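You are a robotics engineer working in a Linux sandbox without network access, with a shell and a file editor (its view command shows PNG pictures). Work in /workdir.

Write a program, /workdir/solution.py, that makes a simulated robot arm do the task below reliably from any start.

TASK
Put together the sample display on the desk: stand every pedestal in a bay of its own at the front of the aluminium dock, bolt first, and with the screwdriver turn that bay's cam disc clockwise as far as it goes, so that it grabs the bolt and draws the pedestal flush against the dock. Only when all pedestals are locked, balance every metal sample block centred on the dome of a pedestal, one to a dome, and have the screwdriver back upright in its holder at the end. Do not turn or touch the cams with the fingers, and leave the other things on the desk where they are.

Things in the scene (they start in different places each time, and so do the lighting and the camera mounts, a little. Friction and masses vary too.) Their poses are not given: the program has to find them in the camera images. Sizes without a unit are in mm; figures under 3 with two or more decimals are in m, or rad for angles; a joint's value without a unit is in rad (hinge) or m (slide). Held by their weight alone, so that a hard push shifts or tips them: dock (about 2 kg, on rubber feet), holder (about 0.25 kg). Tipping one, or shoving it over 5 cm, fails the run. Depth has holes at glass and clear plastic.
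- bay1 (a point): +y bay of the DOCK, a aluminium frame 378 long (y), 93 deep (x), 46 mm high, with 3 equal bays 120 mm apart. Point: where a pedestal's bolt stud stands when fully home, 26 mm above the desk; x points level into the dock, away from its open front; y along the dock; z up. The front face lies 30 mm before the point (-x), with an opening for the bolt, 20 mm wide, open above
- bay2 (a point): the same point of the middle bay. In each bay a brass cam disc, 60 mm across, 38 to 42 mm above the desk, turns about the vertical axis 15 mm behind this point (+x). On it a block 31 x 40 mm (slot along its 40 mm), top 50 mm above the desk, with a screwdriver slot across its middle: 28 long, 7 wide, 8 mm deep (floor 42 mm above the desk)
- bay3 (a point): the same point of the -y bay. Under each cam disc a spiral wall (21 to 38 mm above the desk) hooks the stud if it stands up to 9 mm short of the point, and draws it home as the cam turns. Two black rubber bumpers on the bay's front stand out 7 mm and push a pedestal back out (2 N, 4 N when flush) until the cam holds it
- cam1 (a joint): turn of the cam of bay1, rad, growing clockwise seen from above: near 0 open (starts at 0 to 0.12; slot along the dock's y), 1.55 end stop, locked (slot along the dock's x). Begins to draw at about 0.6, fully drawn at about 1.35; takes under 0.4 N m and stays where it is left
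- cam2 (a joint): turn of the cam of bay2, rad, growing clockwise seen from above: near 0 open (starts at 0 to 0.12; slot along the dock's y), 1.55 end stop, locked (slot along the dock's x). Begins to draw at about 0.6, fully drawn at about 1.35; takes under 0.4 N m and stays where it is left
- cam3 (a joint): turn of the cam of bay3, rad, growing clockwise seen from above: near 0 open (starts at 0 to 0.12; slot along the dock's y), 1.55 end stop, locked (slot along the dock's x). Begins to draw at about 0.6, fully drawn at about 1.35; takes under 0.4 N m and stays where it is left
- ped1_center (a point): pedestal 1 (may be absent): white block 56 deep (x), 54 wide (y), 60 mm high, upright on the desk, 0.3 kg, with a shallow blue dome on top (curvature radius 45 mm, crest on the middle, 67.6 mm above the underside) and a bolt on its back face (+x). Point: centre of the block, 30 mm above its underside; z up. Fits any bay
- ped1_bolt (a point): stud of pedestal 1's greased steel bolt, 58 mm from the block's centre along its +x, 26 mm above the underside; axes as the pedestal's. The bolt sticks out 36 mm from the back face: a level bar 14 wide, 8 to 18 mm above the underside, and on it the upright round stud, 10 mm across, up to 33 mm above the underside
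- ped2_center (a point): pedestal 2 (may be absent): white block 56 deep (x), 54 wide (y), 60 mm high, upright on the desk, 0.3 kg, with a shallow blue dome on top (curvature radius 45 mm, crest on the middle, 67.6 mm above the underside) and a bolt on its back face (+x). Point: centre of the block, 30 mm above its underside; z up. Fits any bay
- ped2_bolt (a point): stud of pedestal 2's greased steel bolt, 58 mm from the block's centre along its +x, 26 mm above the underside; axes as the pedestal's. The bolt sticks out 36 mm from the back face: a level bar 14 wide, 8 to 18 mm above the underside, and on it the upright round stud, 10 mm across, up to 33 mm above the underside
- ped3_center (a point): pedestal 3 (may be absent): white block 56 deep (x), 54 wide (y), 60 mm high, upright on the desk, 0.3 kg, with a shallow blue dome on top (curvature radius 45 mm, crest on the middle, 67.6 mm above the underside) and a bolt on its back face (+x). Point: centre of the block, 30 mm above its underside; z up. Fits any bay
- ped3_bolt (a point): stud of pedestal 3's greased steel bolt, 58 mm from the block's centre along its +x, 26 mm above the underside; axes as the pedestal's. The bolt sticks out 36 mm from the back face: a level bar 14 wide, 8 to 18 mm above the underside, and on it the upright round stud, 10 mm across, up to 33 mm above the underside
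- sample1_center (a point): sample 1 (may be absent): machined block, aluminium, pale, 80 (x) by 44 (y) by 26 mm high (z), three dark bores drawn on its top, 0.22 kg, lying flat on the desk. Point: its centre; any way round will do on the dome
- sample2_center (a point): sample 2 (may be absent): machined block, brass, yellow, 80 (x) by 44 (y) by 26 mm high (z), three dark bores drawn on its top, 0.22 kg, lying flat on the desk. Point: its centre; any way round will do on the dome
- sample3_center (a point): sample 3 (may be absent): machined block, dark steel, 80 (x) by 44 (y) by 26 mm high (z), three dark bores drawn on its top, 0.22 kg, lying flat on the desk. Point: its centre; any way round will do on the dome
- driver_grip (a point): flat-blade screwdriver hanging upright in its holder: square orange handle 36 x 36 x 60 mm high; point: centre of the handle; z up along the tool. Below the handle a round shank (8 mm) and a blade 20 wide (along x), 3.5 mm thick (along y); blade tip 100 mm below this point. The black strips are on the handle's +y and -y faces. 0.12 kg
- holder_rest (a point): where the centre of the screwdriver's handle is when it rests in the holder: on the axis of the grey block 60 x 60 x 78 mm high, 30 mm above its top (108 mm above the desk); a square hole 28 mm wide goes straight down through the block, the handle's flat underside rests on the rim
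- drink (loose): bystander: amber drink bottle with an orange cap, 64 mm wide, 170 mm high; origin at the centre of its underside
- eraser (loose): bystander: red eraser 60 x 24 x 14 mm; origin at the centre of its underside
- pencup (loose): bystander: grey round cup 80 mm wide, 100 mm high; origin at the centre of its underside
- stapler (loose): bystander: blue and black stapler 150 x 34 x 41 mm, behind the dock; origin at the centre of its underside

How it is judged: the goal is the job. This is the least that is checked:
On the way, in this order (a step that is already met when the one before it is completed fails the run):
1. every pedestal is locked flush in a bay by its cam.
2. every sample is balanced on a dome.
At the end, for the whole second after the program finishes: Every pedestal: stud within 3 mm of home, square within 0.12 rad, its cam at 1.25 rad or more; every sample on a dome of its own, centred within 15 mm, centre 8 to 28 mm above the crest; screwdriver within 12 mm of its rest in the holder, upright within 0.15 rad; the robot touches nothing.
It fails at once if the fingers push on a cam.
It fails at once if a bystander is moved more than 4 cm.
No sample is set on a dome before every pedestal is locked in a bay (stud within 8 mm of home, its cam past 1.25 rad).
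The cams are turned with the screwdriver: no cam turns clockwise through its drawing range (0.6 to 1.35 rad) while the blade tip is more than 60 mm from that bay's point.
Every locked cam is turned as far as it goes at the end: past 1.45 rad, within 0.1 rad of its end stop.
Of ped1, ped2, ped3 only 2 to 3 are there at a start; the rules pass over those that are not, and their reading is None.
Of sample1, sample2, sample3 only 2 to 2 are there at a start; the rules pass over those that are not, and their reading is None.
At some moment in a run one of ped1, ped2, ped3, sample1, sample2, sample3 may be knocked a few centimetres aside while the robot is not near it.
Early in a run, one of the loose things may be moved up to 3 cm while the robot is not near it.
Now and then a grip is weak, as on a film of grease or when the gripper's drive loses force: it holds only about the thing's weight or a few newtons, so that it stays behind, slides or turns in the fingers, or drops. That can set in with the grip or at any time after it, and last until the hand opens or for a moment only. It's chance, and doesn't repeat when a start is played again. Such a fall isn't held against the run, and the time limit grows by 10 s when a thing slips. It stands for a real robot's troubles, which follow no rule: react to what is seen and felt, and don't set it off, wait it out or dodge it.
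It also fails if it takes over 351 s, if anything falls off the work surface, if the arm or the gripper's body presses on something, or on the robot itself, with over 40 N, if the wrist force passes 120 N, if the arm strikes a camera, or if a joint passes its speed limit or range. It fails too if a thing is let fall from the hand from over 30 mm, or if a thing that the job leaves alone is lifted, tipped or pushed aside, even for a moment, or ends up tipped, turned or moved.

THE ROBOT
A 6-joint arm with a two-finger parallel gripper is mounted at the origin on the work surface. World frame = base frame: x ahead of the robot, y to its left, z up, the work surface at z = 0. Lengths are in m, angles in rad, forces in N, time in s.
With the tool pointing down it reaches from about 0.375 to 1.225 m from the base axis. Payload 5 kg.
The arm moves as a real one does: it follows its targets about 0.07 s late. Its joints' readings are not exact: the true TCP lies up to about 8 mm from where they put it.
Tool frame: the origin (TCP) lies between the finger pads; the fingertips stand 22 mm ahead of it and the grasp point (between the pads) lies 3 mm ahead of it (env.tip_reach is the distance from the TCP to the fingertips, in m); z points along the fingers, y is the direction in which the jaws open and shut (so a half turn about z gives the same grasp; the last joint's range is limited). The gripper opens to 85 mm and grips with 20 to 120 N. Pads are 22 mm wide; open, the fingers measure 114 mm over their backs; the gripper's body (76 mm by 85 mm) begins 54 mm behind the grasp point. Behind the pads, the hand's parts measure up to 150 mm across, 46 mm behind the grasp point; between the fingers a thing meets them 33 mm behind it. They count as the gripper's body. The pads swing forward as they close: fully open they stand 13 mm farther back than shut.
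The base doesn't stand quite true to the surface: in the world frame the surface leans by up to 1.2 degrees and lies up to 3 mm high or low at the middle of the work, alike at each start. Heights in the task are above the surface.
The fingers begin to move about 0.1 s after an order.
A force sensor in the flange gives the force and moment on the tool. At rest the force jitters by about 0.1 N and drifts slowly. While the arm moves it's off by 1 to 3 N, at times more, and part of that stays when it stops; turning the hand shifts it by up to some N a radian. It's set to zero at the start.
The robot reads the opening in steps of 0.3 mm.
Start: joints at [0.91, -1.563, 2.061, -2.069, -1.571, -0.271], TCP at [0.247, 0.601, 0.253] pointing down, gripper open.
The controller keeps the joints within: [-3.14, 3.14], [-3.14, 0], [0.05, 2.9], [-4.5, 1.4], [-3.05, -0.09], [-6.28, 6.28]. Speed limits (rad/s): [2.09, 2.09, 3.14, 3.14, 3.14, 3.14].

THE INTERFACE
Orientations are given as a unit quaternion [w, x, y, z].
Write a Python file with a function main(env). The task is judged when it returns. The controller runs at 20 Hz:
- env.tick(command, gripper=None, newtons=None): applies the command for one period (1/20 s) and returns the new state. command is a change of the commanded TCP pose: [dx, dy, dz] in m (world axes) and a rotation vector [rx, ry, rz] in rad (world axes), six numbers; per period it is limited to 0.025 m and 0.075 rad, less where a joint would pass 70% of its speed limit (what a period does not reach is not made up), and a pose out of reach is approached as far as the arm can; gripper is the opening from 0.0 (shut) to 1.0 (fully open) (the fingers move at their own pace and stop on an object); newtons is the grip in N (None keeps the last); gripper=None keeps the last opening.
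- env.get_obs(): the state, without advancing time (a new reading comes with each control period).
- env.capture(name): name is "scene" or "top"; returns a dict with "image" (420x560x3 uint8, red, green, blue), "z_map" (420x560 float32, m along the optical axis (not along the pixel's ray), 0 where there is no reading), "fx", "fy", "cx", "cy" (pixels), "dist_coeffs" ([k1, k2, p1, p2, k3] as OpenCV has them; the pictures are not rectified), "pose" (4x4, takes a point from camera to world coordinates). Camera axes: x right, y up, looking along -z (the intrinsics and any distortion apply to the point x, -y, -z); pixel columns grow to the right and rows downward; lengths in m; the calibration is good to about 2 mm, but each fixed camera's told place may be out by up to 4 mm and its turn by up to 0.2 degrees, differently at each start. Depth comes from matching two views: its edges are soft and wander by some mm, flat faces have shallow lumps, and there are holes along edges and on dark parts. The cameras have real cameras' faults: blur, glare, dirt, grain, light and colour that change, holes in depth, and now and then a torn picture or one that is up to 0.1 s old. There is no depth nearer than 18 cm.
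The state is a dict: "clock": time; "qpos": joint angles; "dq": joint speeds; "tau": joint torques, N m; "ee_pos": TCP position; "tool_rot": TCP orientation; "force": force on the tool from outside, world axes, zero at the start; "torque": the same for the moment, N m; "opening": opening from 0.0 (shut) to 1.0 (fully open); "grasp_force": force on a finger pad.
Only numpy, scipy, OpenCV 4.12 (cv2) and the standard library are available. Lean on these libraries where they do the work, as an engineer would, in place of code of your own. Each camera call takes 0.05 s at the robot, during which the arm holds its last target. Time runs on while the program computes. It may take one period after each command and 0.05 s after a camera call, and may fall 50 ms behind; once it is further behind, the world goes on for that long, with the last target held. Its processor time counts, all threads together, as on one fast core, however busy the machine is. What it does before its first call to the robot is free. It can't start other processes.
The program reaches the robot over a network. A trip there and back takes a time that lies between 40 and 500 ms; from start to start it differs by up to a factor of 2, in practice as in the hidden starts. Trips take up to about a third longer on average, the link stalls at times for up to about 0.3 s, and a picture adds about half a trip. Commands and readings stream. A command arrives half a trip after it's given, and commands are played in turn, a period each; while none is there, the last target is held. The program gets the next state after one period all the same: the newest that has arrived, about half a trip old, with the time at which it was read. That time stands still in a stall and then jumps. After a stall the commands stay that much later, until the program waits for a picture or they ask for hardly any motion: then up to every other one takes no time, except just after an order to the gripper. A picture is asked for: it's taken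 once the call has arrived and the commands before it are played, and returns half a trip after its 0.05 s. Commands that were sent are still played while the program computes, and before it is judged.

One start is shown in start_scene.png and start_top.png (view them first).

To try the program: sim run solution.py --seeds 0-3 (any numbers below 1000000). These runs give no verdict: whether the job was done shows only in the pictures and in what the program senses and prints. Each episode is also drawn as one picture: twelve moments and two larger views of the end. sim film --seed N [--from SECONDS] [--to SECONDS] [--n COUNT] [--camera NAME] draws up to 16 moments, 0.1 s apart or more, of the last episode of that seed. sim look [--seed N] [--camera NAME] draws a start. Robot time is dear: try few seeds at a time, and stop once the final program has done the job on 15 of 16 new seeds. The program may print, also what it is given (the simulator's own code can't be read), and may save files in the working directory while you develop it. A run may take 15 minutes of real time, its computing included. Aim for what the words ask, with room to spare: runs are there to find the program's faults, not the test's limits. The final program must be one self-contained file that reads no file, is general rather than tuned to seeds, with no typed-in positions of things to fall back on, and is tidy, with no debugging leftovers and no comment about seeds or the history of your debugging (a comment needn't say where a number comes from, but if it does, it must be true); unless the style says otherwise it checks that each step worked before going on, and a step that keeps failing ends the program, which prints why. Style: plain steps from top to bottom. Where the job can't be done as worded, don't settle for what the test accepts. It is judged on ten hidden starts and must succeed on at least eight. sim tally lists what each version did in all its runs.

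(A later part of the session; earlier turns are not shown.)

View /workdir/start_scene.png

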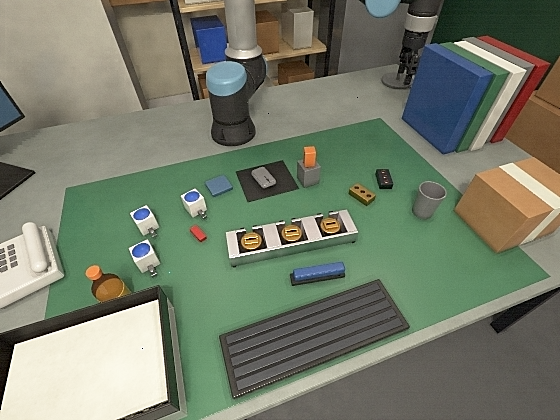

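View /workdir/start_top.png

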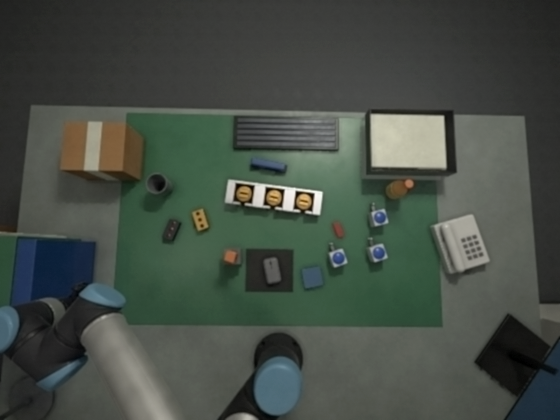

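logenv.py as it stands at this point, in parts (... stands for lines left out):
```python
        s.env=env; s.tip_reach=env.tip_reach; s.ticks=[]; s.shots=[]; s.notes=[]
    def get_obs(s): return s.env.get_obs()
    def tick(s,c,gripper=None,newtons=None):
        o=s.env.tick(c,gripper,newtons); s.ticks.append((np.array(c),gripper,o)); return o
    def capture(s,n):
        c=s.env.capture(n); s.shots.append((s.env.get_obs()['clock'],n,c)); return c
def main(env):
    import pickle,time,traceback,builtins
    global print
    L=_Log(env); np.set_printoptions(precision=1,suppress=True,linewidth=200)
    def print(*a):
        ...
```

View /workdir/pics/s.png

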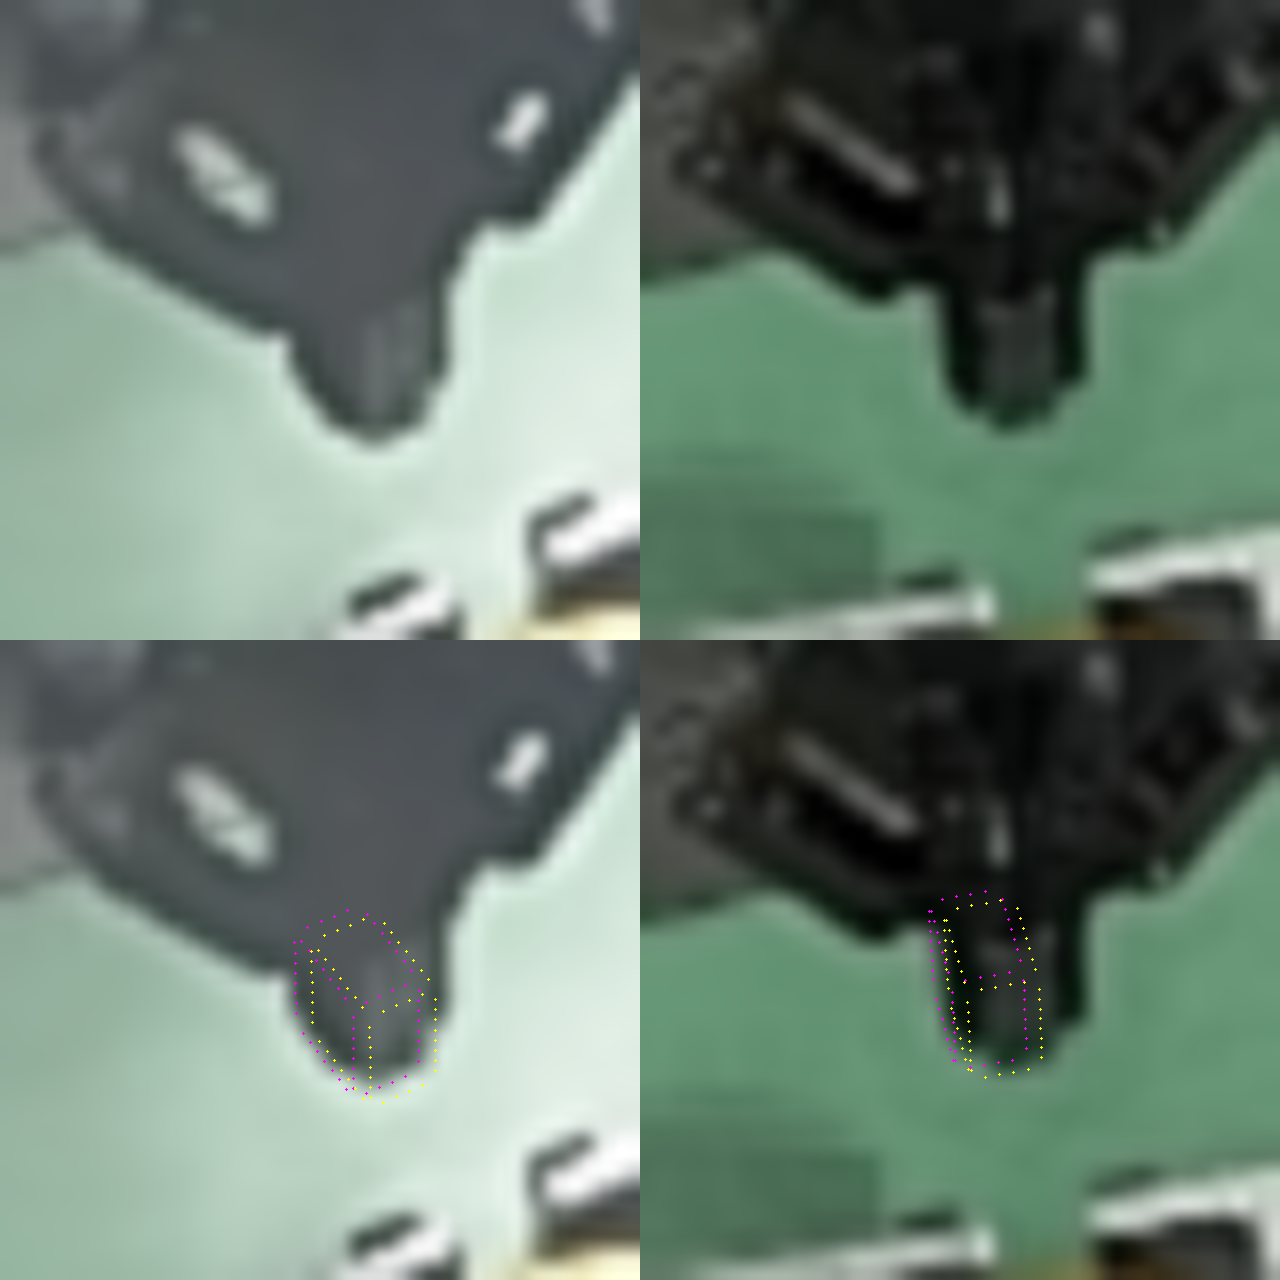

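```bash
cd /workdir; python3 - <<'E'
s=open('solution.py').read()
def rep(a,b):
    global s
    assert a in s,a
    s=s.replace(a,b)
rep("SHUT_TIPS = Shape([(-11, 11, -7, 7, 0, 25)])",
"""SHUT_TIPS = Shape([(-11, 11, -12, 12, 0, 25)],      # their outline as seen along x
                  [((11, -7, 0), (11, 7, 0))] + [((11, y, 9), (11, y, 30)) for y in (-11.5, 11.5)])""")
rep("        self.hand = hand\n","        self.hand = Pose(hand.p, Rotation.from_matrix(hand.R).as_matrix())     # keeps R a true rotation\n")
rep("""method="Nelder-Mead",
""","""method="Nelder-Mead",
                                 bounds=optimize.Bounds(low / step - 1, high / step + 1),
""")
rep("if seen.sum() < 10:","if seen.sum() < 8:")
rep('SAMPLE, 44 * MM, 23 * MM, 40)','SAMPLE, 44 * MM, 25 * MM, 40)')
i=s.index("# ---------------------------------------------------------------- handling things")
s=s[:i]+'''# ---------------------------------------------------------------- handling things

class Scene:
    """What is where, as of the last survey."""

    def __init__(self, arm):
        self.arm, self.dock, self.count = arm, None, 0
        self.stopped = set()        # bays whose cam has been felt to reach its end stop
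        self.view = self.relief = self.pedestals = self.bays = self.cams = self.holder = None

    def survey(self):
        """Lift the empty hand out of the way and look at the desk and the dock."""
        self.arm.rise()
        self.view = self.arm.look(3)
        self.relief = Relief(self.view)
        self.dock = find_dock(self.view, self.relief, self.dock)
        self.cams = {bay: cam_angle(self.view, self.dock, bay) for bay in BAYS}

    def survey_pedestals(self):
        self.survey()
        self.pedestals = find_pedestals(self.view, self.relief, self.dock)
        self.bays = {bay_of(self.dock, pedestal): pedestal for pedestal in self.pedestals}
        self.count = max(self.count, len(self.pedestals), 2)
        print("  peds", [(self.dock.local(p.p)[:2] / MM, "%.3f" % (p.yaw - self.dock.yaw)) for p in self.pedestals], ["%.2f" % a for a in self.cams.values()], self.dock.p[:2] / MM)
        if len(self.pedestals) < self.count:
            raise Trouble(f"only {len(self.pedestals)} of {self.count} pedestals are to be seen standing")

    def survey_driver(self):
        driver = find_driver(self.view, self.relief)
        self.holder = find_holder(self.view, driver)
        print("  holder", self.holder.p[:2] / MM, self.holder.local(driver.p) / MM)
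        return driver

    def seated(self, bay):
        """Whether the bay has a pedestal near enough for the cam to hook."""
        return bay is not None and bay in self.bays and shortfall(self.dock, self.bays[bay]) < BUMPER + 1.7 * MM

    def drawn(self, bay):
        return self.seated(bay) and shortfall(self.dock, self.bays[bay]) < 2.5 * MM

    def locked(self, bay):
        return self.drawn(bay) and bay in self.stopped and self.cams[bay] > END_STOP - 0.12


def pick(arm, kind, thing):
    """Grip a thing from above, after a last look at it from close by."""
    grip = thing.at(z=kind.grip_height)
    hover = grip.height(thing.p[2] + kind.shape.boxes[:, 2].max() + 45 * MM)
    arm.step(arm.pose, min(kind.width + 26 * MM, STROKE), 20)
    arm.move(hover.height(arm.pose.p[2]))
    arm.reach(hover)
    view, shape = arm.look(1), HANDLE if kind is SCREWDRIVER else kind.shape
    if view.support(shape, thing) < 0.6 or view.fit(shape, thing, level(8 * MM)).apart(thing) > 5 * MM:
        raise Trouble(f"the {kind.name} is no longer where it was")
    arm.move(grip, speed=0.12)
    arm.grip(kind, thing)


def check_hold(arm):
    """Look at the held thing; returns how far it is, in its own x and y, from where it should be.
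    One that has slid or swung in the fingers is trouble, and the arm is told how it now hangs."""
    kind, view = arm.kind, arm.look()
    pads = arm.load.inverse.at(z=-5 * MM)
    seen = view.fit(kind.shape, arm.pose, level(9 * MM))
    loose = view.fit(kind.shape, seen, {X: (-4 * MM, 4 * MM), Z: (-6 * MM, 2 * MM), PITCH: (-0.12, 0.12)}, pads)
    change = arm.pose.inverse @ loose
    print("  hold", kind.name, arm.pose.local(seen.p)[:2] / MM, change.p / MM, "pitch %.3f" % change.R[0, 2], "%.2f %.2f %.0f" % (view.support(kind.shape, seen), view.support(kind.shape, loose), arm.state["grasp_force"]))
    if change.p[2] > -5.5 * MM and abs(change.R[0, 2]) < 0.11 and view.support(kind.shape, seen) > 0.65:
        return arm.pose.local(seen.p)[:2]
    loose = view.fit(kind.shape, arm.pose, {X: (-10 * MM, 10 * MM), Z: (-34 * MM, 6 * MM), PITCH: (-0.6, 0.6)}, pads)
    if view.support(kind.shape, loose) > 0.6:
        arm.load = arm.hand.inverse @ loose
    print("  loose", arm.load.p / MM, "%.2f" % arm.load.R[0, 2], view.support(kind.shape, loose))
    raise Trouble(f"the {kind.name} has slid in the fingers")


def carry(arm, route):
    for waypoint in route:
        arm.move(waypoint, speed=0.25)
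    arm.reach(route[-1])


def put_down(arm, place):
    """Stand the held thing on the desk at a free place."""
    arm.move(place.height(arm.pose.p[2]), speed=0.2)
    arm.feel(DOWN, arm.pose.p[2] + 10 * MM, speed=10 * MM, newtons=2)
    arm.release()


# ---------------------------------------------------------------- pedestals

def lower_into_bay(arm, entry):
    """Lower the bolt into the bay's opening from above; if it lands on the wall, try to either side."""
    above = DOCK_TOP - BOLT_UNDERSIDE + 6 * MM
    for sideways in (0, 2.5, -2.5, 5, -5):
        arm.move(entry.at(0, sideways * MM, above), speed=0.1)
        if not arm.feel(DOWN, 10 * MM):
            arm.move(arm.pose.height(7 * MM), speed=0.06)
            return
        print("  on wall", arm.pose.p / MM)
        arm.move(arm.pose.height(above))
    raise Trouble("the bolt does not go into the opening")


def push_home(arm, dock):
    """Slide the pedestal in and leave it barely pressing the bumpers, so that they do not throw it back.
    It is left near the opening's -y wall, because the cam will drag it towards +y."""
    inwards, sideways = dock.R[:, 0], dock.R[:, 1]
    if not arm.feel(DOWN, arm.pose.p[2] + 5 * MM, speed=5 * MM):
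        raise Trouble("the pedestal did not touch the desk")
    print("  desk at", arm.pose.p[2] / MM)
    arm.move(arm.pose.at(z=1.5 * MM))
    arm.move(arm.pose.shifted((shortfall(dock, arm.pose) - BUMPER - 5 * MM) * inwards), speed=0.03)
    if not arm.feel(-sideways, 8 * MM, speed=4 * MM, newtons=1.3):
        raise Trouble("the bolt did not meet the side of the opening")
    print("  side at", dock.local(arm.pose.p) / MM)
    arm.move(arm.pose.shifted(1.2 * MM * sideways))
    if not arm.feel(inwards, 10 * MM, speed=5 * MM, newtons=1.3):
        raise Trouble("the pedestal did not meet the bumpers")
    print("  bumper at", shortfall(dock, arm.pose) / MM)
    arm.move(arm.pose.shifted(0.8 * MM * inwards + 1.2 * MM * DOWN))


def choose_bay(scene, pedestal):
    """Of the free bays, those farthest from the holder are used, and the one farthest from the pedestal first."""
    places = {bay: scene.dock.at(FLUSH, bay) for bay in BAYS if bay not in scene.bays}
    needed = sum(bay_of(scene.dock, other) is None for other in scene.pedestals)
    roomy = sorted(places, key=lambda bay: -scene.holder.apart(places[bay]))[:needed]
    return max(roomy, key=lambda bay: pedestal.apart(places[bay]))


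def seat_pedestal(arm, scene, pedestal):
    dock, bay = scene.dock, bay_of(scene.dock, pedestal)
    pick(arm, PEDESTALS, pedestal)
    fallback = pedestal
    try:
        if bay is None:
            entry = dock.at(FLUSH - 27 * MM, choose_bay(scene, pedestal))
            route = scene.relief.route(PEDESTALS, pedestal, entry, floor=48 * MM)
            print("  route", [w.p / MM for w in route])
            arm.move(pedestal.height(15 * MM), speed=0.1)
            check_hold(arm)
            carry(arm, route)
            fallback = entry.at(-25 * MM)
            arm.load = arm.load.at(*check_hold(arm))
            lower_into_bay(arm, entry)
        else:
            arm.move(pedestal.height(3 * MM))
            arm.move(dock.at(FLUSH - shortfall(dock, pedestal), bay, 3 * MM))
        fallback = None
        push_home(arm, dock)
        arm.release()
    except Trouble:
        if arm.kind:
            put_down(arm, fallback or arm.pose)
        raise


# ---------------------------------------------------------------- cams

def enter_slot(arm, slot):
    """Tap the blade on and around the slot's expected place until it sinks in."""
    for along, across in itertools.product((0, 5, -5), (0, 2.4, -2.4, 4.8, -4.8)):
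        arm.move(slot.at(along * MM, across * MM, CAM_TOP + 2 * MM), speed=0.08)
        touched = arm.feel(DOWN, 8.5 * MM, speed=6 * MM, newtons=3)
        print("  tap", along, across, touched, arm.pose.p[2] / MM)
        if arm.pose.p[2] < CAM_TOP - 4 * MM:
            return arm.pose.height(0).p - slot.p
        arm.move(arm.pose.height(CAM_TOP + 2 * MM))
    raise Trouble("the blade does not find the slot")


def twist(arm, sense, sweep):
    """Turn the blade (sense 1 is clockwise) until the cam stops it, giving way to sideways forces.
    Returns whether that was after the expected sweep."""
    free, start, turned, stopped = arm.rest(), arm.pose.yaw, 0.0, False
    for _ in range(int(20 / PERIOD)):
        felt, reached = arm.wrench - free, sense * wrap(start - arm.measured.yaw)
        stopped = sense * felt[3] > 0.55
        if stopped or reached > sweep + 0.7 or np.linalg.norm(felt[:3]) > 25:
            break
        rate = 0.0 if turned - reached > 0.12 else 0.5 if turned < sweep + 0.1 else 0.2
        turned += rate * PERIOD
        give = np.r_[np.clip(0.6 * MM * felt[:2], -5 * MM, 5 * MM), 0] * PERIOD
        arm.step(arm.pose.shifted(give).at(yaw=-sense * rate * PERIOD))
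    print("  turned %.3f %.3f of %.3f" % (turned, reached, sweep), stopped, arm.rest() - free)
    arm.move(arm.pose.at(yaw=sense * (turned - reached + BLADE_PLAY)))
    return stopped and reached > sweep


def hang_up_driver(arm, holder):
    """Put the screwdriver in its holder, the blade along the hole's diagonal, where it has most room."""
    rest = holder.at(yaw=np.pi / 4).facing(0, np.pi / 2)
    clear = HOLDER_TOP + 14 * MM
    arm.move(arm.pose.height(max(clear, arm.pose.p[2])), speed=0.1)
    carry(arm, [rest.height(arm.pose.p[2])])
    try:
        check_hold(arm)
    except Trouble as trouble:
        if not arm.kind:
            raise
        print(trouble)
    for x, y in ((0, 0), (6, 0), (-6, 0), (0, 6), (0, -6)):
        arm.move(rest.at(x * MM, y * MM, HOLDER_TOP + 7 * MM), speed=0.1)
        if not arm.feel(DOWN, 14 * MM, speed=10 * MM, newtons=3):
            arm.move(arm.pose.height(TIP_AT_REST + 25 * MM), speed=0.08)
            arm.move(rest.height(TIP_AT_REST + 8 * MM), speed=0.05)
            arm.feel(DOWN, 16 * MM, newtons=3)
            print("  rest at", arm.pose.p[2] / MM)
            arm.release()
            return
        arm.move(arm.pose.height(HOLDER_TOP + 7 * MM))
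    raise GiveUp("the blade does not go into the holder")


def turn_cams(arm, scene, bays, sense):
    """Fetch the screwdriver, turn these bays' cams shut (sense 1) or open (-1), and hang it up again."""
    driver, dock, clear = scene.survey_driver(), scene.dock, CAM_TOP + 12 * MM
    pick(arm, SCREWDRIVER, driver)
    try:
        arm.move(driver.height(HOLDER_TOP + 12 * MM), speed=0.12)
        check_hold(arm)
        plate = dock.at(0, np.copysign(60 * MM, bays[0]), yaw=np.pi / 2 - scene.cams[bays[0]])
        carry(arm, [plate.height(arm.pose.p[2]), plate.height(DOCK_TOP + 7 * MM)])
        if not arm.feel(DOWN, 13 * MM, newtons=3):
            raise Trouble("the blade did not touch the dock")
        print("  plate", arm.pose.p[2] / MM)
        arm.load = arm.load.at(z=DOCK_TOP - arm.pose.p[2])
        arm.move(arm.pose.height(clear))
        aim = np.zeros(3)
        for bay in bays:
            slot = slot_pose(dock, bay, scene.cams[bay]).shifted(aim)
            arm.move(slot.height(clear), speed=0.25)
            check_hold(arm)
            aim = aim + enter_slot(arm, slot)
            scene.stopped.discard(bay)
            if twist(arm, sense, END_STOP - scene.cams[bay] if sense > 0 else scene.cams[bay]) and sense > 0:
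                scene.stopped.add(bay)
            print("  centre", dock.at(0, bay).local(arm.pose.p) / MM)
            arm.move(arm.pose.height(clear), speed=0.06)
    finally:
        if arm.kind:
            hang_up_driver(arm, scene.holder)


# ---------------------------------------------------------------- samples

def balance_sample(arm, scene, sample, dome):
    sample = sample.facing(dome.yaw)
    route = scene.relief.route(SAMPLES, sample, dome, floor=CREST + 12 * MM)
    print("  route", [w.p / MM for w in route])
    pick(arm, SAMPLES, sample)
    way_back = []
    try:
        arm.move(sample.height(15 * MM), speed=0.1)
        check_hold(arm)
        way_back = route[::-1]
        carry(arm, route + [dome.at(z=12 * MM)])
        arm.load = arm.load.at(*check_hold(arm))
        arm.move(dome.at(z=6 * MM))
        if not arm.feel(DOWN, 11 * MM, speed=4 * MM, newtons=2.5):
            raise Trouble("the sample did not touch the dome")
        print("  dome at", arm.pose.p[2] / MM)
        arm.release()
    except Trouble:
        if arm.kind:
            carry(arm, way_back or [arm.pose])
            put_down(arm, sample)
        raise


def has_sample(view, dome):
    sample = view.fit(SAMPLE, dome, {**level(6 * MM), PITCH: (-0.2, 0.2)})
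    print("  on dome", dome.local(sample.p) / MM, "%.3f" % (dome.inverse @ sample).R[0, 2], view.support(SAMPLE, sample))
    return view.support(SAMPLE, sample) > 0.7


# ---------------------------------------------------------------- the steps; each returns whether it is done

def take_stock(arm, scene):
    scene.survey_pedestals()
    scene.survey_driver()
    return True


def calibrate_hand(arm, scene):
    """Tie the arm to the camera: look at the shut fingertips before the dock, and touch the desk with them."""
    tips, spot = arm.env.tip_reach, scene.dock.at(-100 * MM).p
    towards = scene.view.camera.p - spot
    spot = Pose.of(*spot, yaw=np.arctan2(towards[1], towards[0]))
    arm.step(arm.pose, 0.0, 20)
    arm.move(spot.height(HIGH))
    arm.reach(spot.height(tips + 35 * MM))
    view, expected = arm.look(3), arm.pose.at(z=-tips)
    rough = view.fit(SHUT_TIPS, expected, {**level(14 * MM), Z: (-14 * MM, 14 * MM)})
    print("  rough", (rough.p - expected.p) / MM)
    if view.support(SHUT_TIPS, rough) < 0.6:
        raise Trouble("the fingertips are not to be seen")
    arm.move(arm.pose.at(z=10 * MM - rough.p[2]), speed=0.08)
    if not arm.feel(DOWN, 20 * MM, speed=2.5 * MM):
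        raise Trouble("the fingertips did not find the desk")
    seen = view.fit(SHUT_TIPS, expected.at(z=tips - arm.pose.p[2]), level(14 * MM))
    arm.correct(seen.p - expected.p)
    print("  offset", arm.offset / MM, view.support(SHUT_TIPS, seen))
    return True


def seat_pedestals(arm, scene):
    scene.survey_pedestals()
    waiting = [pedestal for pedestal in scene.pedestals if not scene.seated(bay_of(scene.dock, pedestal))]
    if waiting:
        seat_pedestal(arm, scene, min(waiting, key=scene.dock.apart))
    return not waiting


def lock_cams(arm, scene):
    scene.survey_pedestals()
    bays = [bay for bay in BAYS if scene.seated(bay) and not scene.locked(bay) and not missed(scene, bay)]
    if bays:
        turn_cams(arm, scene, bays, 1)
    return not bays


def missed(scene, bay):
    """Whether the bay's cam has been turned without drawing a pedestal in."""
    angle = scene.cams[bay]
    return angle > 0.3 and not (scene.drawn(bay) if angle > 1.35 else scene.seated(bay))


def reopen_cams(arm, scene):
    scene.survey_pedestals()
    bays = [bay for bay in BAYS if missed(scene, bay)]
    if bays:
        turn_cams(arm, scene, bays, -1)
    return not bays


def balance_samples(arm, scene):
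    scene.survey()
    domes = [Pose.of(*pedestal.p[:2], CREST, yaw=scene.dock.yaw) for pedestal in scene.pedestals]
    free = [dome for dome in domes if not has_sample(scene.view, dome)]
    missing = SAMPLE_COUNT - (len(domes) - len(free))
    if missing > 0:
        samples = find_samples(scene.view, scene.relief)[:missing]
        if not samples:
            raise Trouble("a sample is not to be seen lying on the desk")
        balance_sample(arm, scene, samples[0], sorted(free, key=samples[0].apart)[missing - 1])
    return missing <= 0


def until_done(step, arm, scene, rounds=9):
    """Repeat a step, which looks afresh each time, until it finds nothing left to do."""
    reason = "it does not come to an end"
    for _ in range(rounds):
        try:
            if step(arm, scene):
                return
        except Trouble as trouble:
            print(f"{step.__name__}: {trouble}")
            reason = trouble
    raise GiveUp(f"{step.__name__} keeps failing: {reason}")


def main(env):
    arm = Arm(env, find_desk(env))
    scene = Scene(arm)
    try:
        until_done(take_stock, arm, scene)
        until_done(calibrate_hand, arm, scene)
        for _ in range(3):
            until_done(seat_pedestals, arm, scene)
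            until_done(lock_cams, arm, scene)
            if sum(map(scene.locked, BAYS)) == scene.count:
                break
            until_done(reopen_cams, arm, scene)
        else:
            raise GiveUp("the cams do not draw every pedestal in")
        scene.survey_driver()
        until_done(balance_samples, arm, scene)
        print("The display is put together.")
    except GiveUp as reason:
        print(f"Gave up: {reason}")
'''
rep("CREST = ","BOLT_UNDERSIDE = 8 * MM\nCREST = ")
i=s.index("def find_dock("); j=s.index("def bay_of")
s=s[:i]+'''def find_dock(view, relief, last=None):
    guesses = [last] if last else [patch.at(yaw=np.pi / 2).facing(0) for patch in relief.patches(36, 55, 382, 102, 25, 7)]
    for guess in guesses:
        dock = view.fit(DOCK, guess, level(8 * MM, 0.03))
        if view.support(DOCK, dock) > 0.55:
            return dock
    raise Trouble("the dock is not to be seen")


'''+s[j:]
open('solution.py','w').write(s)
s=open('logenv.py').read()
s=s.replace("o=s.env.tick(c,gripper,newtons);","""o=s.env.tick(c,gripper,newtons)
        if gripper is not None: s.g=gripper
        if s.ticks and getattr(s,'g',1)==0:
            a=s.ticks[-1][2]['grasp_force']
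            if a>30 and o['grasp_force']<.75*a: print('  !! grasp force',a,o['grasp_force'],o['opening']*85)
        pass;""")
open('logenv.py','w').write(s)
E
time sh go.sh 1-4 | grep -v -E 'driver\?|route'
```

```text
seed 1: ran (146.22 s, 5.28 s of it while the program computed)
  peaks (forces smoothed over 0.04 s; joint_speed as a share of its limit): {'wrist_N': 36.21, 'joint_speed': 0.51}
  printed:
    2.0   peds [(([-266.5, -383.2]), '-0.165'), (([-272.7, -227.6]), '-0.216')] ['0.09', '0.07', '0.04'] [618.4  31.3]
    2.3   holder [419.9 204.4] [ 0.9 -0.2  8. ]
    7.4   rough [5.8 3.6 6. ]
    12.0   offset [4.6 4.2 4. ] 0.6666666666666666
    14.4   peds [(([-266.3, -383.3]), '-0.159'), (([-272.8, -227.7]), '-0.214')] ['0.09', '0.07', '0.03'] [618.4  31.3]
    20.8   hold pedestal [-1.3 -1.1] [-2.7 -1.1  1.4] pitch 0.049 0.88 0.87 53
    23.9   hold pedestal [-3.8 -0.7] [-4.2 -0.7  0.2] pitch 0.014 0.94 0.94 53
    29.2   desk at -0.4097708356409005
    31.8   side at [-85.   -3.8   1.1]
    33.5   bumper at 7.958688417494239
    37.0   peds [(([-79.8,  -2.8]), '-0.001'), (([-266.5, -383.3]), '-0.161')] ['0.09', '0.07', '0.03'] [618.4  31.3]
    43.1   !! grasp force 53.10451626777649 34.70038890838623 53.28026932084309
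    43.9   hold pedestal [ 3.2 -0.4] [-1.1 -0.4 -0.7] pitch 0.051 0.96 0.96 61
    47.3   hold pedestal [-0.6 -1.8] [-2.7 -1.8 -1.9] pitch 0.002 0.92 0.93 61
    51.6   desk at 4.231101364857187
    54.3   side at [ -85.  -124.2    5.7]
    56.4   bumper at 5.488231876234373
    59.6   peds [(([ -79.9, -122.1]), '0.012'), (([-79.8,  -2.7]), '0.003')] ['0.09', '0.07', '0.03'] [618.4  31.3]
    60.7   peds [(([ -79.9, -122.1]), '0.011'), (([-79.8,  -2.8]), '0.002')] ['0.09', '0.07', '0.03'] [618.4  31.3]
    61.0   holder [419.7 204.5] [ 1.2 -0.3  8. ]
    66.8   !! grasp force 97.01287865638733 37.467554211616516 35.34168618266978
    66.8   !! grasp force 37.467554211616516 10.330660790205002 35.609426229508195
    68.2   hold screwdriver [ 2.8 -2.4] [-2.5 -2.4 -2.2] pitch 0.012 0.77 0.87 92
    73.2   plate 49.02163751997318
    74.8   hold screwdriver [0.2 1.6] [-1.1  1.6  0.5] pitch 0.005 0.93 0.89 93
    77.0   tap 0 0 False 43.49999999999999
    82.1   turned 1.870 1.832 of 1.480 True [ 1.  -0.6 -2.4  0.8]
    82.6   centre [-0.2 -1.4 43.5]
    86.4   hold screwdriver [-1.4 -1. ] [-2.  -1.   0.1] pitch 0.012 0.86 0.92 92
    87.8   tap 0 0 True 50.23088305118968
    89.9   tap 0 2.4 False 43.49999999999999
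    95.2   turned 1.905 1.869 of 1.520 True [-1.4 -1.4  0.6  0.7]
    95.7   centre [-2.9 -0.6 43.5]
    100.0   hold screwdriver [-2.6  0.3] [-1.1  0.3 -0.7] pitch -0.030 0.90 0.90 92
    105.4   rest at 8.263249391139968
    108.6   peds [(([ -73.1, -117. ]), '0.002'), (([-73.1,   2.2]), '-0.012')] ['0.09', '1.56', '1.56'] [618.5  31.3]
    109.0   holder [419.8 204.5] [ 0.  -2.2  8. ]
    110.0   on dome [ 7.9 -6.5  0. ] 0.102 0.0
    110.0   on dome [ 8. -8.  0.] 0.110 0.0
    110.0   sample? [461.2 488.8   0. ] 25.167648680508137 1.0
    110.1   sample? [393.8 347.9   0. ] 25.95051098614931 0.9821428571428571
    115.8   hold sample [-1.6 -0.6] [-1.6 -0.6 -0.4] pitch 0.008 1.00 1.00 41
    121.4   hold sample [ 1.5 -0.5] [ 3.2 -0.5 -0.5] pitch -0.020 0.90 0.96 41
    123.7   dome at 68.42962036736888
    126.7   on dome [ 4.1 -0.1  0. ] -0.021 1.0
    126.7   on dome [ 7.5 -8.   0. ] 0.117 0.0
    126.7   sample? [461.5 488.8   0. ] 24.99266341328621 0.9642857142857143
    126.7   sample? [351.6  34.7   0. ] 28.075549751520157 0.9772727272727273
    134.5   hold sample [-1.3 -1.6] [-1.1 -1.6 -0.8] pitch 0.017 1.00 1.00 41
    139.3   hold sample [ 3.4 -1.4] [ 5.1 -1.4 -2.3] pitch -0.064 0.98 1.00 41
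    141.4   dome at 69.20797038970863
    144.3   on dome [ 4.  -0.1  0. ] -0.017 0.9821428571428571
    144.3   on dome [0.5 1.1 0. ] -0.026 0.9636363636363636
    144.3 The display is put together.
    /workdir/data/run_22432636595.pkl 62 shots
seed 2: ran (155.21 s, 5.92 s of it while the program computed)
  peaks (forces smoothed over 0.04 s; joint_speed as a share of its limit): {'wrist_N': 37.89, 'joint_speed': 0.42}
  printed:
    2.3   peds [(([ -24.9, -363.9]), '-0.223'), (([-170.5, -369.6]), '-0.311')] ['0.13', '0.06', '0.06'] [603.9 -14.8]
    2.6   holder [422.7 210.1] [ 0.1 -0.6  8. ]
    8.0   rough [4.2 5.7 7.8]
    11.4   offset [0.5 6.4 2.1] 1.0
    14.0   peds [(([ -25.1, -363.9]), '-0.225'), (([-170.8, -369.4]), '-0.334')] ['0.13', '0.06', '0.06'] [603.8 -14.9]
    21.3   hold pedestal [-0.5  1.2] [-1.5  1.2  1.2] pitch 0.027 1.00 1.00 53
    25.1   hold pedestal [-4.9  0.3] [-5.1  0.3  2.3] pitch 0.051 0.92 0.93 53
    31.0   desk at -0.38673486850988176
    33.5   side at [-85.   -3.2   1.1]
    34.8   bumper at 10.381923630461879
    38.4   peds [(([-80.9,  -1.8]), '0.013'), (([-170.8, -369.1]), '-0.338')] ['0.14', '0.06', '0.05'] [603.8 -15. ]
    45.5   hold pedestal [-1.  -0.7] [-1.9 -0.7 -0.5] pitch 0.033 1.00 1.00 56
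    48.6   hold pedestal [-5.3 -0.3] [-2.9 -0.3  3. ] pitch -0.012 0.95 0.97 56
    54.3   desk at -0.5802223248729116
    56.9   side at [ -85.  -123.4    0.9]
    58.0   bumper at 11.097077815041128
    61.6   peds [(([-81. ,  -1.7]), '0.003'), (([ -81.1, -122.1]), '0.020')] ['0.14', '0.06', '0.06'] [603.8 -15. ]
    62.8   peds [(([-80.6,  -1.9]), '0.003'), (([ -80.8, -122. ]), '0.014')] ['0.13', '0.06', '0.06'] [603.8 -15. ]
    63.2   holder [422.7 210. ] [-0.1  0.1  8. ]
    70.7   hold screwdriver [-0.7 -0.3] [ 0.7 -0.3  1.4] pitch -0.029 0.80 0.82 89
    74.8   plate 46.80004966460177
    76.5   hold screwdriver [-2.  -0.1] [-2.3 -0.1  0.1] pitch 0.007 0.97 0.97 90
    78.0   tap 0 0 True 50.13224845907514
    79.7   tap 0 2.4 True 49.89833585563193
    81.3   tap 0 -2.4 True 50.17925749325629
    83.9   tap 0 4.8 False 43.49999999999944
    89.4   turned 1.890 1.842 of 1.490 True [ 1.1 -1.1 -0.5  0.8]
    89.9   centre [-2.8 -2.4 43.5]
    93.7   hold screwdriver [-4.2 -2. ] [-6.2 -2.  -0.1] pitch 0.021 0.74 0.71 90
    96.0   tap 0 0 False 43.49999999999947
    101.2   turned 1.870 1.829 of 1.490 True [ 0.8 -1.2 -1.2  0.7]
    101.7   centre [-4.3 -1.5 43.5]
    106.3   hold screwdriver [-5.3 -0.7] [-7.5 -0.7  0.8] pitch 0.040 0.88 0.90 90
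    112.1   rest at 7.805956881147255
    115.4   peds [(([-73.5,   2.8]), '0.005'), (([ -73.6, -117.1]), '0.008')] ['0.14', '1.54', '1.56'] [603.8 -15. ]
    116.0   holder [423.  210.2] [-1.2 -0.1  8. ]
    117.2   on dome [ 8.  -1.2  0. ] -0.256 0.0
    117.2   on dome [7.9 4.8 0. ] 0.175 0.0
    117.2   sample? [490.3 467.4   0. ] 25.387994945049286 0.9642857142857143
    117.2   sample? [388.7 336.4   0. ] 25.38345195353031 1.0
    123.6   hold sample [-1.7  0.6] [-1.5  0.6  0. ] pitch -0.046 0.97 1.00 41
    129.4   hold sample [2.8 0.1] [ 3.8  0.1 -4. ] pitch -0.054 0.92 1.00 41
    131.3   dome at 70.63433014155007
    134.3   on dome [ 5.9 -1.6  0. ] -0.252 0.0
    134.3   on dome [ 3.1 -0.5  0. ] 0.027 1.0
    134.3   sample? [388.9 336.1   0. ] 26.262998580932617 1.0
    141.9   hold sample [0.4 0.4] [-2.6  0.4  0.8] pitch 0.063 1.00 1.00 41
    146.9   hold sample [ 4.  -0.4] [ 0.8 -0.4 -1.3] pitch 0.020 0.96 0.96 41
    149.4   dome at 68.96271146022539
    152.6   on dome [-2.2  1.1  0. ] -0.046 0.9811320754716981
    152.6   on dome [ 2.9 -0.5  0. ] 0.030 1.0
    152.6 The display is put together.
    /workdir/data/run_22431910258.pkl 62 shots
seed 3: ran (220.51 s, 7.88 s of it while the program computed)
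  peaks (forces smoothed over 0.04 s; joint_speed as a share of its limit): {'wrist_N': 51.82, 'joint_speed': 0.57}
  printed:
    2.1   peds [(([ -65.6, -357. ]), '-0.362'), (([-199.4, -354.9]), '0.012'), (([-235.4, -202.6]), '0.429')] ['0.08', '0.08', '0.11'] [595.7 -21.9]
    2.4   holder [428.1 184.4] [-0.4  0.9  8. ]
    7.7   rough [1.7 4.  4.1]
    12.2   offset [0.4 4.6 2.1] 0.75
    14.9   peds [(([ -66. , -356.8]), '-0.361'), (([-199.9, -354.7]), '0.010'), (([-235.5, -202.3]), '0.428')] ['0.08', '0.08', '0.11'] [595.7 -22. ]
    21.0   hold pedestal [-1.7 -5.1] [-0.6 -5.1  0. ] pitch -0.024 0.98 0.95 53
    21.4   !! grasp force 38.487709164619446 0.0 44.17710772833723
    21.4 seat_pedestals: the pedestal slipped out of the fingers
    23.5   peds [(([ -65.9, -356.9]), '-0.363'), (([-199.9, -354.7]), '0.010'), (([-231.3, -211.7]), '0.422')] ['0.09', '0.08', '0.11'] [595.7 -22. ]
    28.7   hold pedestal [-1.9 -5.1] [-0.5 -5.1 -0.9] pitch -0.042 0.95 0.98 53
    32.4   hold pedestal [-2. -0.] [ 0.1 -0.   0.3] pitch -0.042 0.90 0.94 53
    37.4   desk at 1.0230774123307154
    40.0   side at [-85.  116.2   2.5]
    41.3   bumper at 9.762746542572476
    44.6   peds [(([ -65.9, -356.6]), '-0.362'), (([-81.5, 117.3]), '-0.009'), (([-199.7, -354.4]), '0.014')] ['0.08', '0.08', '0.13'] [595.8 -22.2]
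    51.7   hold pedestal [0.1 0.6] [-1.6  0.6  1.1] pitch 0.037 0.96 0.99 53
    55.4   hold pedestal [-3.  -1.1] [-2.7 -1.1 -0. ] pitch -0.032 0.92 0.97 53
    60.4   desk at 1.514028687030773
    62.8   side at [-85.   -3.4   3. ]
    64.5   bumper at 7.945280663261084
    67.9   peds [(([-81.9,  -2.1]), '-0.002'), (([-81.5, 117.2]), '-0.008'), (([-199.9, -354.4]), '0.006')] ['0.08', '0.08', '0.12'] [595.8 -22.2]
    73.6   desk at 0.4029137621380935
    75.4   side at [-85.   -2.8   1.9]
    77.0   bumper at 7.985920246169578
    80.4   peds [(([-81.4,  -2.2]), '0.011'), (([-81.5, 117.6]), '-0.009'), (([-199.7, -354.1]), '0.009')] ['0.07', '0.08', '0.12'] [595.6 -22.6]
    87.4   hold pedestal [-1.2 -3.2] [-0.6 -3.2  1.1] pitch 0.005 0.93 0.94 53
    90.5   hold pedestal [-3.  -0.9] [-2.  -0.9  2.2] pitch 0.015 0.99 0.99 53
    95.7   desk at 0.9843187274699363
    98.1   side at [ -85.  -122.8    2.5]
    99.5   bumper at 9.470085568359849
    103.0   peds [(([ -81.2, -122.1]), '-0.008'), (([-81.2,  -2.2]), '0.013'), (([-81.2, 117.7]), '-0.012')] ['0.07', '0.09', '0.12'] [595.6 -22.6]
    104.3   peds [(([ -81.2, -122.2]), '0.001'), (([-81.5, 117.6]), '-0.010'), (([-81.4,  -2.2]), '0.001')] ['0.07', '0.09', '0.12'] [595.7 -22.6]
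    104.7   holder [428.6 183.4] [-0.8  1.5  8. ]
    112.1   hold screwdriver [-5.7  0.7] [-8.3  0.7 -0.1] pitch 0.049 0.91 0.94 90
    117.0   plate 45.82014372639595
    118.7   hold screwdriver [-2.8 -2.9] [-0.5 -2.9 -0.1] pitch -0.018 0.82 0.95 90
    120.4   tap 0 0 True 50.04526782689457
    122.6   tap 0 2.4 False 43.49999999999997
    127.7   turned 1.860 1.819 of 1.480 True [ 1.  -1.5 -1.5  0.7]
    128.2   centre [-1.6 -2.4 43.5]
    131.9   hold screwdriver [-2.5 -0.5] [-3.  -0.5  0.3] pitch 0.005 0.90 0.88 90
    133.4   tap 0 0 True 49.872077978578915
    135.5   tap 0 2.4 False 43.49999999999997
    140.6   turned 1.845 1.809 of 1.460 True [ 0.7 -1.3 -0.1  0.6]
    141.1   centre [-4.6 -1.6 43.5]
    144.8   hold screwdriver [-2.8 -1.2] [-5.  -1.2 -0.6] pitch 0.023 0.88 0.65 90
    146.9   tap 0 0 False 43.49999999999994
    152.2   turned 1.820 1.782 of 1.430 True [ 0.6 -1.4 -1.5  0.7]
    152.7   centre [-5.5 -1.2 43.5]
    157.0   hold screwdriver [-4.3  1.7] [-4.5  1.7  0.6] pitch 0.003 0.86 0.86 90
    162.8   rest at 8.513839129577773
    166.2   peds [(([ -73.4, -117.2]), '0.001'), (([-74. , 122.6]), '0.019'), (([-73.5,   2.6]), '-0.013')] ['1.56', '1.56', '1.55'] [595.7 -22.7]
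    166.6   holder [428.1 185.1] [-0.  -4.9  8. ]
    167.5   on dome [ 8.  -6.6  0. ] -0.256 0.0
    167.5   on dome [ 0.6 -8.   0. ] 0.128 0.0
    167.5   on dome [ 8.  -6.3  0. ] 0.009 0.0
    167.6   sample? [530.5 336.2   0. ] 26.950093917548656 0.9821428571428571
    167.6   sample? [373.2 384.8   0. ] 26.04721486568451 0.9642857142857143
    167.6   sample? [331.1  31.6   0. ] 28.15298829227686 1.0
    173.8   hold sample [-4.5 -0.1] [-5.5 -0.1 -1.7] pitch 0.065 0.95 0.98 41
    178.4   hold sample [-1.2  1. ] [-1.5  1.   0.2] pitch 0.074 1.00 1.00 41
    181.1   dome at 67.17132987075288
    184.0   on dome [ 7.9 -6.6  0. ] -0.256 0.0
    184.0   on dome [-5.9 -8.   0. ] 0.251 0.0
    184.0   on dome [ 6.2 -6.2  0. ] 0.142 0.14285714285714285
    184.0   sample? [530.4 335.7   0. ] 26.774683967232704 1.0
    184.1   sample? [331.4  31.9   0. ] 27.77754422277212 1.0
    190.7   hold sample [1.1 0.3] [ 1.   0.3 -0. ] pitch 0.003 0.95 0.95 41
    194.9   hold sample [ 3.8 -1. ] [ 2.2 -1.  -0.4] pitch 0.019 0.93 1.00 41
    196.1   dome at 72.59629029979546
    199.0   on dome [ 8.  -6.5  0. ] -0.244 0.0
    199.0   on dome [-4.9 -8.   0. ] 0.235 0.0
    199.1   on dome [-0.7  1.   0. ] -0.012 0.9285714285714286
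    199.1 balance_samples: a sample is not to be seen lying on the desk
    200.1   on dome [ 8.  -6.6  0. ] -0.256 0.0
    200.1   on dome [-5.6 -8.   0. ] 0.246 0.0
    200.1   on dome [-0.8  0.9  0. ] -0.012 0.9642857142857143
    200.1   sample? [331.4  31.7   0. ] 28.076321817934513 1.0
    205.9 balance_samples: a poor grip on a sample: 58 mm, 37 N
    208.2   on dome [ 8.  -6.7  0. ] -0.255 0.0
    208.2   on dome [-1.  -6.1  0. ] 0.185 0.0
    208.2   on dome [-0.7  0.8  0. ] -0.010 0.9107142857142857
    208.2 balance_samples: a sample is not to be seen lying on the desk
    209.2   on dome [ 8.  -6.7  0. ] -0.255 0.0
    209.2   on dome [-4.5 -8.   0. ] 0.226 0.0
    209.2   on dome [-0.6  0.8  0. ] -0.014 0.9272727272727272
    209.2 balance_samples: a sample is not to be seen lying on the desk
    210.1   on dome [ 8.  -6.6  0. ] -0.255 0.0
    210.1   on dome [-1.2 -6.   0. ] 0.197 0.0
    210.1   on dome [-0.6  0.8  0. ] -0.011 0.9107142857142857
    210.1 balance_samples: a sample is not to be seen lying on the desk
    211.1   on dome [ 8.  -6.7  0. ] -0.256 0.0
    211.1   on dome [-0.  -6.1  0. ] 0.164 0.0
    211.1   on dome [-0.8  0.9  0. ] -0.007 0.9107142857142857
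    211.2   sample? [331.3  31.6   0. ] 28.424309566617012 1.0
    216.2 balance_samples: a poor grip on a sample: 58 mm, 36 N
    218.6   on dome [ 7.9 -6.6  0. ] -0.256 0.0
    218.6   on dome [-0.2 -6.2  0. ] 0.169 0.0
    218.7   on dome [-0.8  0.8  0. ] -0.008 0.9285714285714286
    218.7 balance_samples: a sample is not to be seen lying on the desk
    218.7 Gave up: balance_samples keeps failing: a sample is not to be seen lying on the desk
    /workdir/data/run_22588159824.pkl 102 shots
seed 4: ran (201.82 s, 7.44 s of it while the program computed)
  peaks (forces smoothed over 0.04 s; joint_speed as a share of its limit): {'wrist_N': 28.14, 'joint_speed': 0.4}
  printed:
    2.1   peds [(([ -56.4, -379. ]), '0.089'), (([-186. , -392.6]), '-0.017'), (([-225. , -259.1]), '-0.205')] ['0.07', '0.02', '0.05'] [634.   -0.9]
    2.5   holder [400.3 189.5] [-0.6 -0.2  8. ]
    7.8   rough [-2.5  5.5  3.9]
    13.1   offset [-2.1  5.3  3.8] 0.75
    15.7   peds [(([ -56.2, -379.1]), '0.095'), (([-185.8, -392.8]), '-0.016'), (([-235.9, -244.6]), '-0.235')] ['0.07', '0.03', '0.05'] [634.   -0.8]
    21.9   hold pedestal [-1.3 -2.7] [-0.6 -2.7  2.2] pitch 0.031 1.00 0.99 53
    25.6   hold pedestal [-4.9  0.6] [-3.6  0.6  0.4] pitch -0.012 0.95 0.94 53
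    30.8   desk at -0.050524234241115795
    33.3   side at [-85.  116.3   1.4]
    34.6   bumper at 9.403439816549259
    38.2   peds [(([-81.2, 117.7]), '0.016'), (([ -56.3, -379.1]), '0.093'), (([-186. , -392.7]), '-0.015')] ['0.07', '0.03', '0.05'] [634.   -0.8]
    45.6   hold pedestal [ 1.7 -1.8] [ 0.4 -1.8 -0.2] pitch 0.005 0.98 0.96 53
    45.6   !! grasp force 52.86047279834747 22.721549570560455 53.28026932084309
    49.3   hold pedestal [ 1.  -1.4] [-5.9 -1.4 -7.4] pitch 0.160 0.37 0.69 60
    49.6   loose [ -2.9   0.  -64.7] 0.02 0.9166666666666666
    56.0 seat_pedestals: the pedestal has slid in the fingers
    58.1   peds [(([-81.3, 117.7]), '0.013'), (([-124.2,   -0.4]), '0.010'), (([-186. , -392.6]), '-0.021')] ['0.07', '0.03', '0.05'] [634.   -0.8]
    63.2 seat_pedestals: a poor grip on a pedestal: 54 mm, 10 N
    65.4   peds [(([-81.4, 117.7]), '0.010'), (([-124. ,   -0.9]), '0.019'), (([-186. , -392.7]), '-0.020')] ['0.07', '0.03', '0.05'] [634.   -0.8]
    70.5   hold pedestal [-0.5 -0.9] [-1.8 -0.9  2.1] pitch 0.036 0.97 0.98 53
    72.7   hold pedestal [-2.4 -1. ] [-1.8 -1.   3.8] pitch 0.062 1.00 1.00 53
    78.0   desk at 0.5336163135397642
    80.5   side at [ -85.  -123.4    2. ]
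    81.5   bumper at 10.931030802444022
    84.9   peds [(([-81.3, 117.7]), '0.024'), (([ -81.2, -122.2]), '0.007'), (([-186.1, -392.7]), '-0.020')] ['0.07', '0.03', '0.05'] [634.   -0.8]
    91.2   hold pedestal [-1.  -3.7] [-1.8 -3.7  2.1] pitch 0.037 1.00 1.00 53
    95.2   hold pedestal [-4.  -0.5] [-3.5 -0.5  2.7] pitch 0.016 0.99 1.00 53
    100.6   desk at 0.344726078752175
    103.2   side at [-85.   -4.    1.8]
    104.6   bumper at 9.091484010599379
    108.0   peds [(([-81.2, 117.8]), '0.016'), (([-81.3,  -2.6]), '0.010'), (([ -81.2, -122. ]), '-0.006')] ['0.07', '0.03', '0.05'] [634.   -0.8]
    109.4   peds [(([-81.3, 117.7]), '0.014'), (([-81.3,  -2.6]), '0.010'), (([ -81.1, -122. ]), '0.001')] ['0.07', '0.03', '0.05'] [634.   -0.8]
    109.8   holder [400.4 189.6] [-0.6 -0.9  8. ]
    116.8   hold screwdriver [-5.3  2.8] [-6.8  2.8 -0.2] pitch 0.051 0.96 0.89 89
    117.5   !! grasp force 90.01185894012451 21.317002773284912 35.609426229508195
    120.6   plate 48.65273083774052
    122.1   hold screwdriver [3.2 0.6] [1.2 0.6 0.5] pitch 0.015 0.93 0.91 93
    124.3   tap 0 0 False 43.49999999999999
    129.5   turned 1.880 1.845 of 1.480 True [-0.9 -0.3 -0.2  0.7]
    130.0   centre [ 0.5 -1.7 43.5]
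    133.6   hold screwdriver [2.4 0.3] [ 0.7  0.3 -2. ] pitch 0.018 0.77 0.89 92
    135.1   tap 0 0 True 50.121475422655
    137.1   tap 0 2.4 False 43.49999999999999
    142.4   turned 1.915 1.882 of 1.520 True [ 1.3  0.  -2.   0.7]
    142.9   centre [-2.  -1.  43.5]
    146.9   hold screwdriver [ 1.2 -5.2] [ 0.3 -5.2  0.4] pitch 0.008 0.77 0.79 92
    149.0   tap 0 0 False 43.49999999999997
    154.2   turned 1.895 1.862 of 1.500 True [ 0.8 -0.1 -2.2  0.8]
    154.7   centre [-3.3 -0.4 43.5]
    159.0   hold screwdriver [0.3 3.8] [-0.2  3.8  0. ] pitch -0.014 0.55 0.82 92
    159.3   loose [  -0.     0.  -108.7] 0.00 0.5306122448979592
    159.3 the screwdriver has slid in the fingers
    164.8   rest at 7.825587366870071
    167.7   peds [(([-73.8, 122.4]), '0.014'), (([-73.8,   2.3]), '0.009'), (([ -73.7, -117.5]), '-0.002')] ['1.55', '1.55', '1.55'] [634.   -0.8]
    168.1   holder [400.5 189.7] [0.3 0.6 8. ]
    169.0   on dome [ 7.9 -7.3  0. ] 0.126 0.0
    169.0   on dome [ 7.9 -6.5  0. ] 0.132 0.0
    169.0   on dome [ 7.6 -0.   0. ] 0.146 0.0
    169.0   sample? [524.7 440.7   0. ] 25.876824744045734 0.9642857142857143
    169.0   sample? [399.6 348.8   0. ] 25.540231727063656 1.0
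    175.2   hold sample [-3.3  6.3] [-2.8  6.3 -0.3] pitch -0.011 0.97 0.94 41
    179.5   hold sample [ 3.1 -0.7] [ 1.2 -0.7 -1.3] pitch -0.000 0.98 0.95 41
    181.7   dome at 68.78708347524874
    184.7   on dome [ 8.  -7.2  0. ] 0.125 0.0
    184.7   on dome [-0.1  0.2  0. ] -0.017 0.9464285714285714
    184.7   on dome [8. 0. 0.] 0.137 0.0
    184.8   sample? [399.9 348.8   0. ] 24.88013170659542 1.0
    184.8   sample? [329.   32.1   0. ] 28.143733739852905 1.0
    191.3   hold sample [-1.3  0.9] [-1.7  0.9 -0.3] pitch -0.033 0.95 0.97 41
    194.7   hold sample [0.7 0.7] [ 0.7  0.7 -0.1] pitch 0.008 1.00 1.00 41
    197.0   dome at 68.14321434730985
    199.8   on dome [ 2.4 -0.1  0. ] 0.016 0.9285714285714286
    199.8   on dome [-0.4  0.3  0. ] -0.012 0.9285714285714286
    199.8   on dome [ 7.8 -0.3  0. ] 0.140 0.0
    199.8 The display is put together.
    /workdir/data/run_22546342292.pkl 84 shots
seed 1 drawn, picture: /workdir/pics/film_15_1.png
seed 2 drawn, picture: /workdir/pics/film_15_2.png
seed 3 drawn, picture: /workdir/pics/film_15_3.png
seed 4 drawn, picture: /workdir/pics/film_15_4.png
4 run

real	7m26.588s
user	0m0.057s
sys	0m0.007s
```

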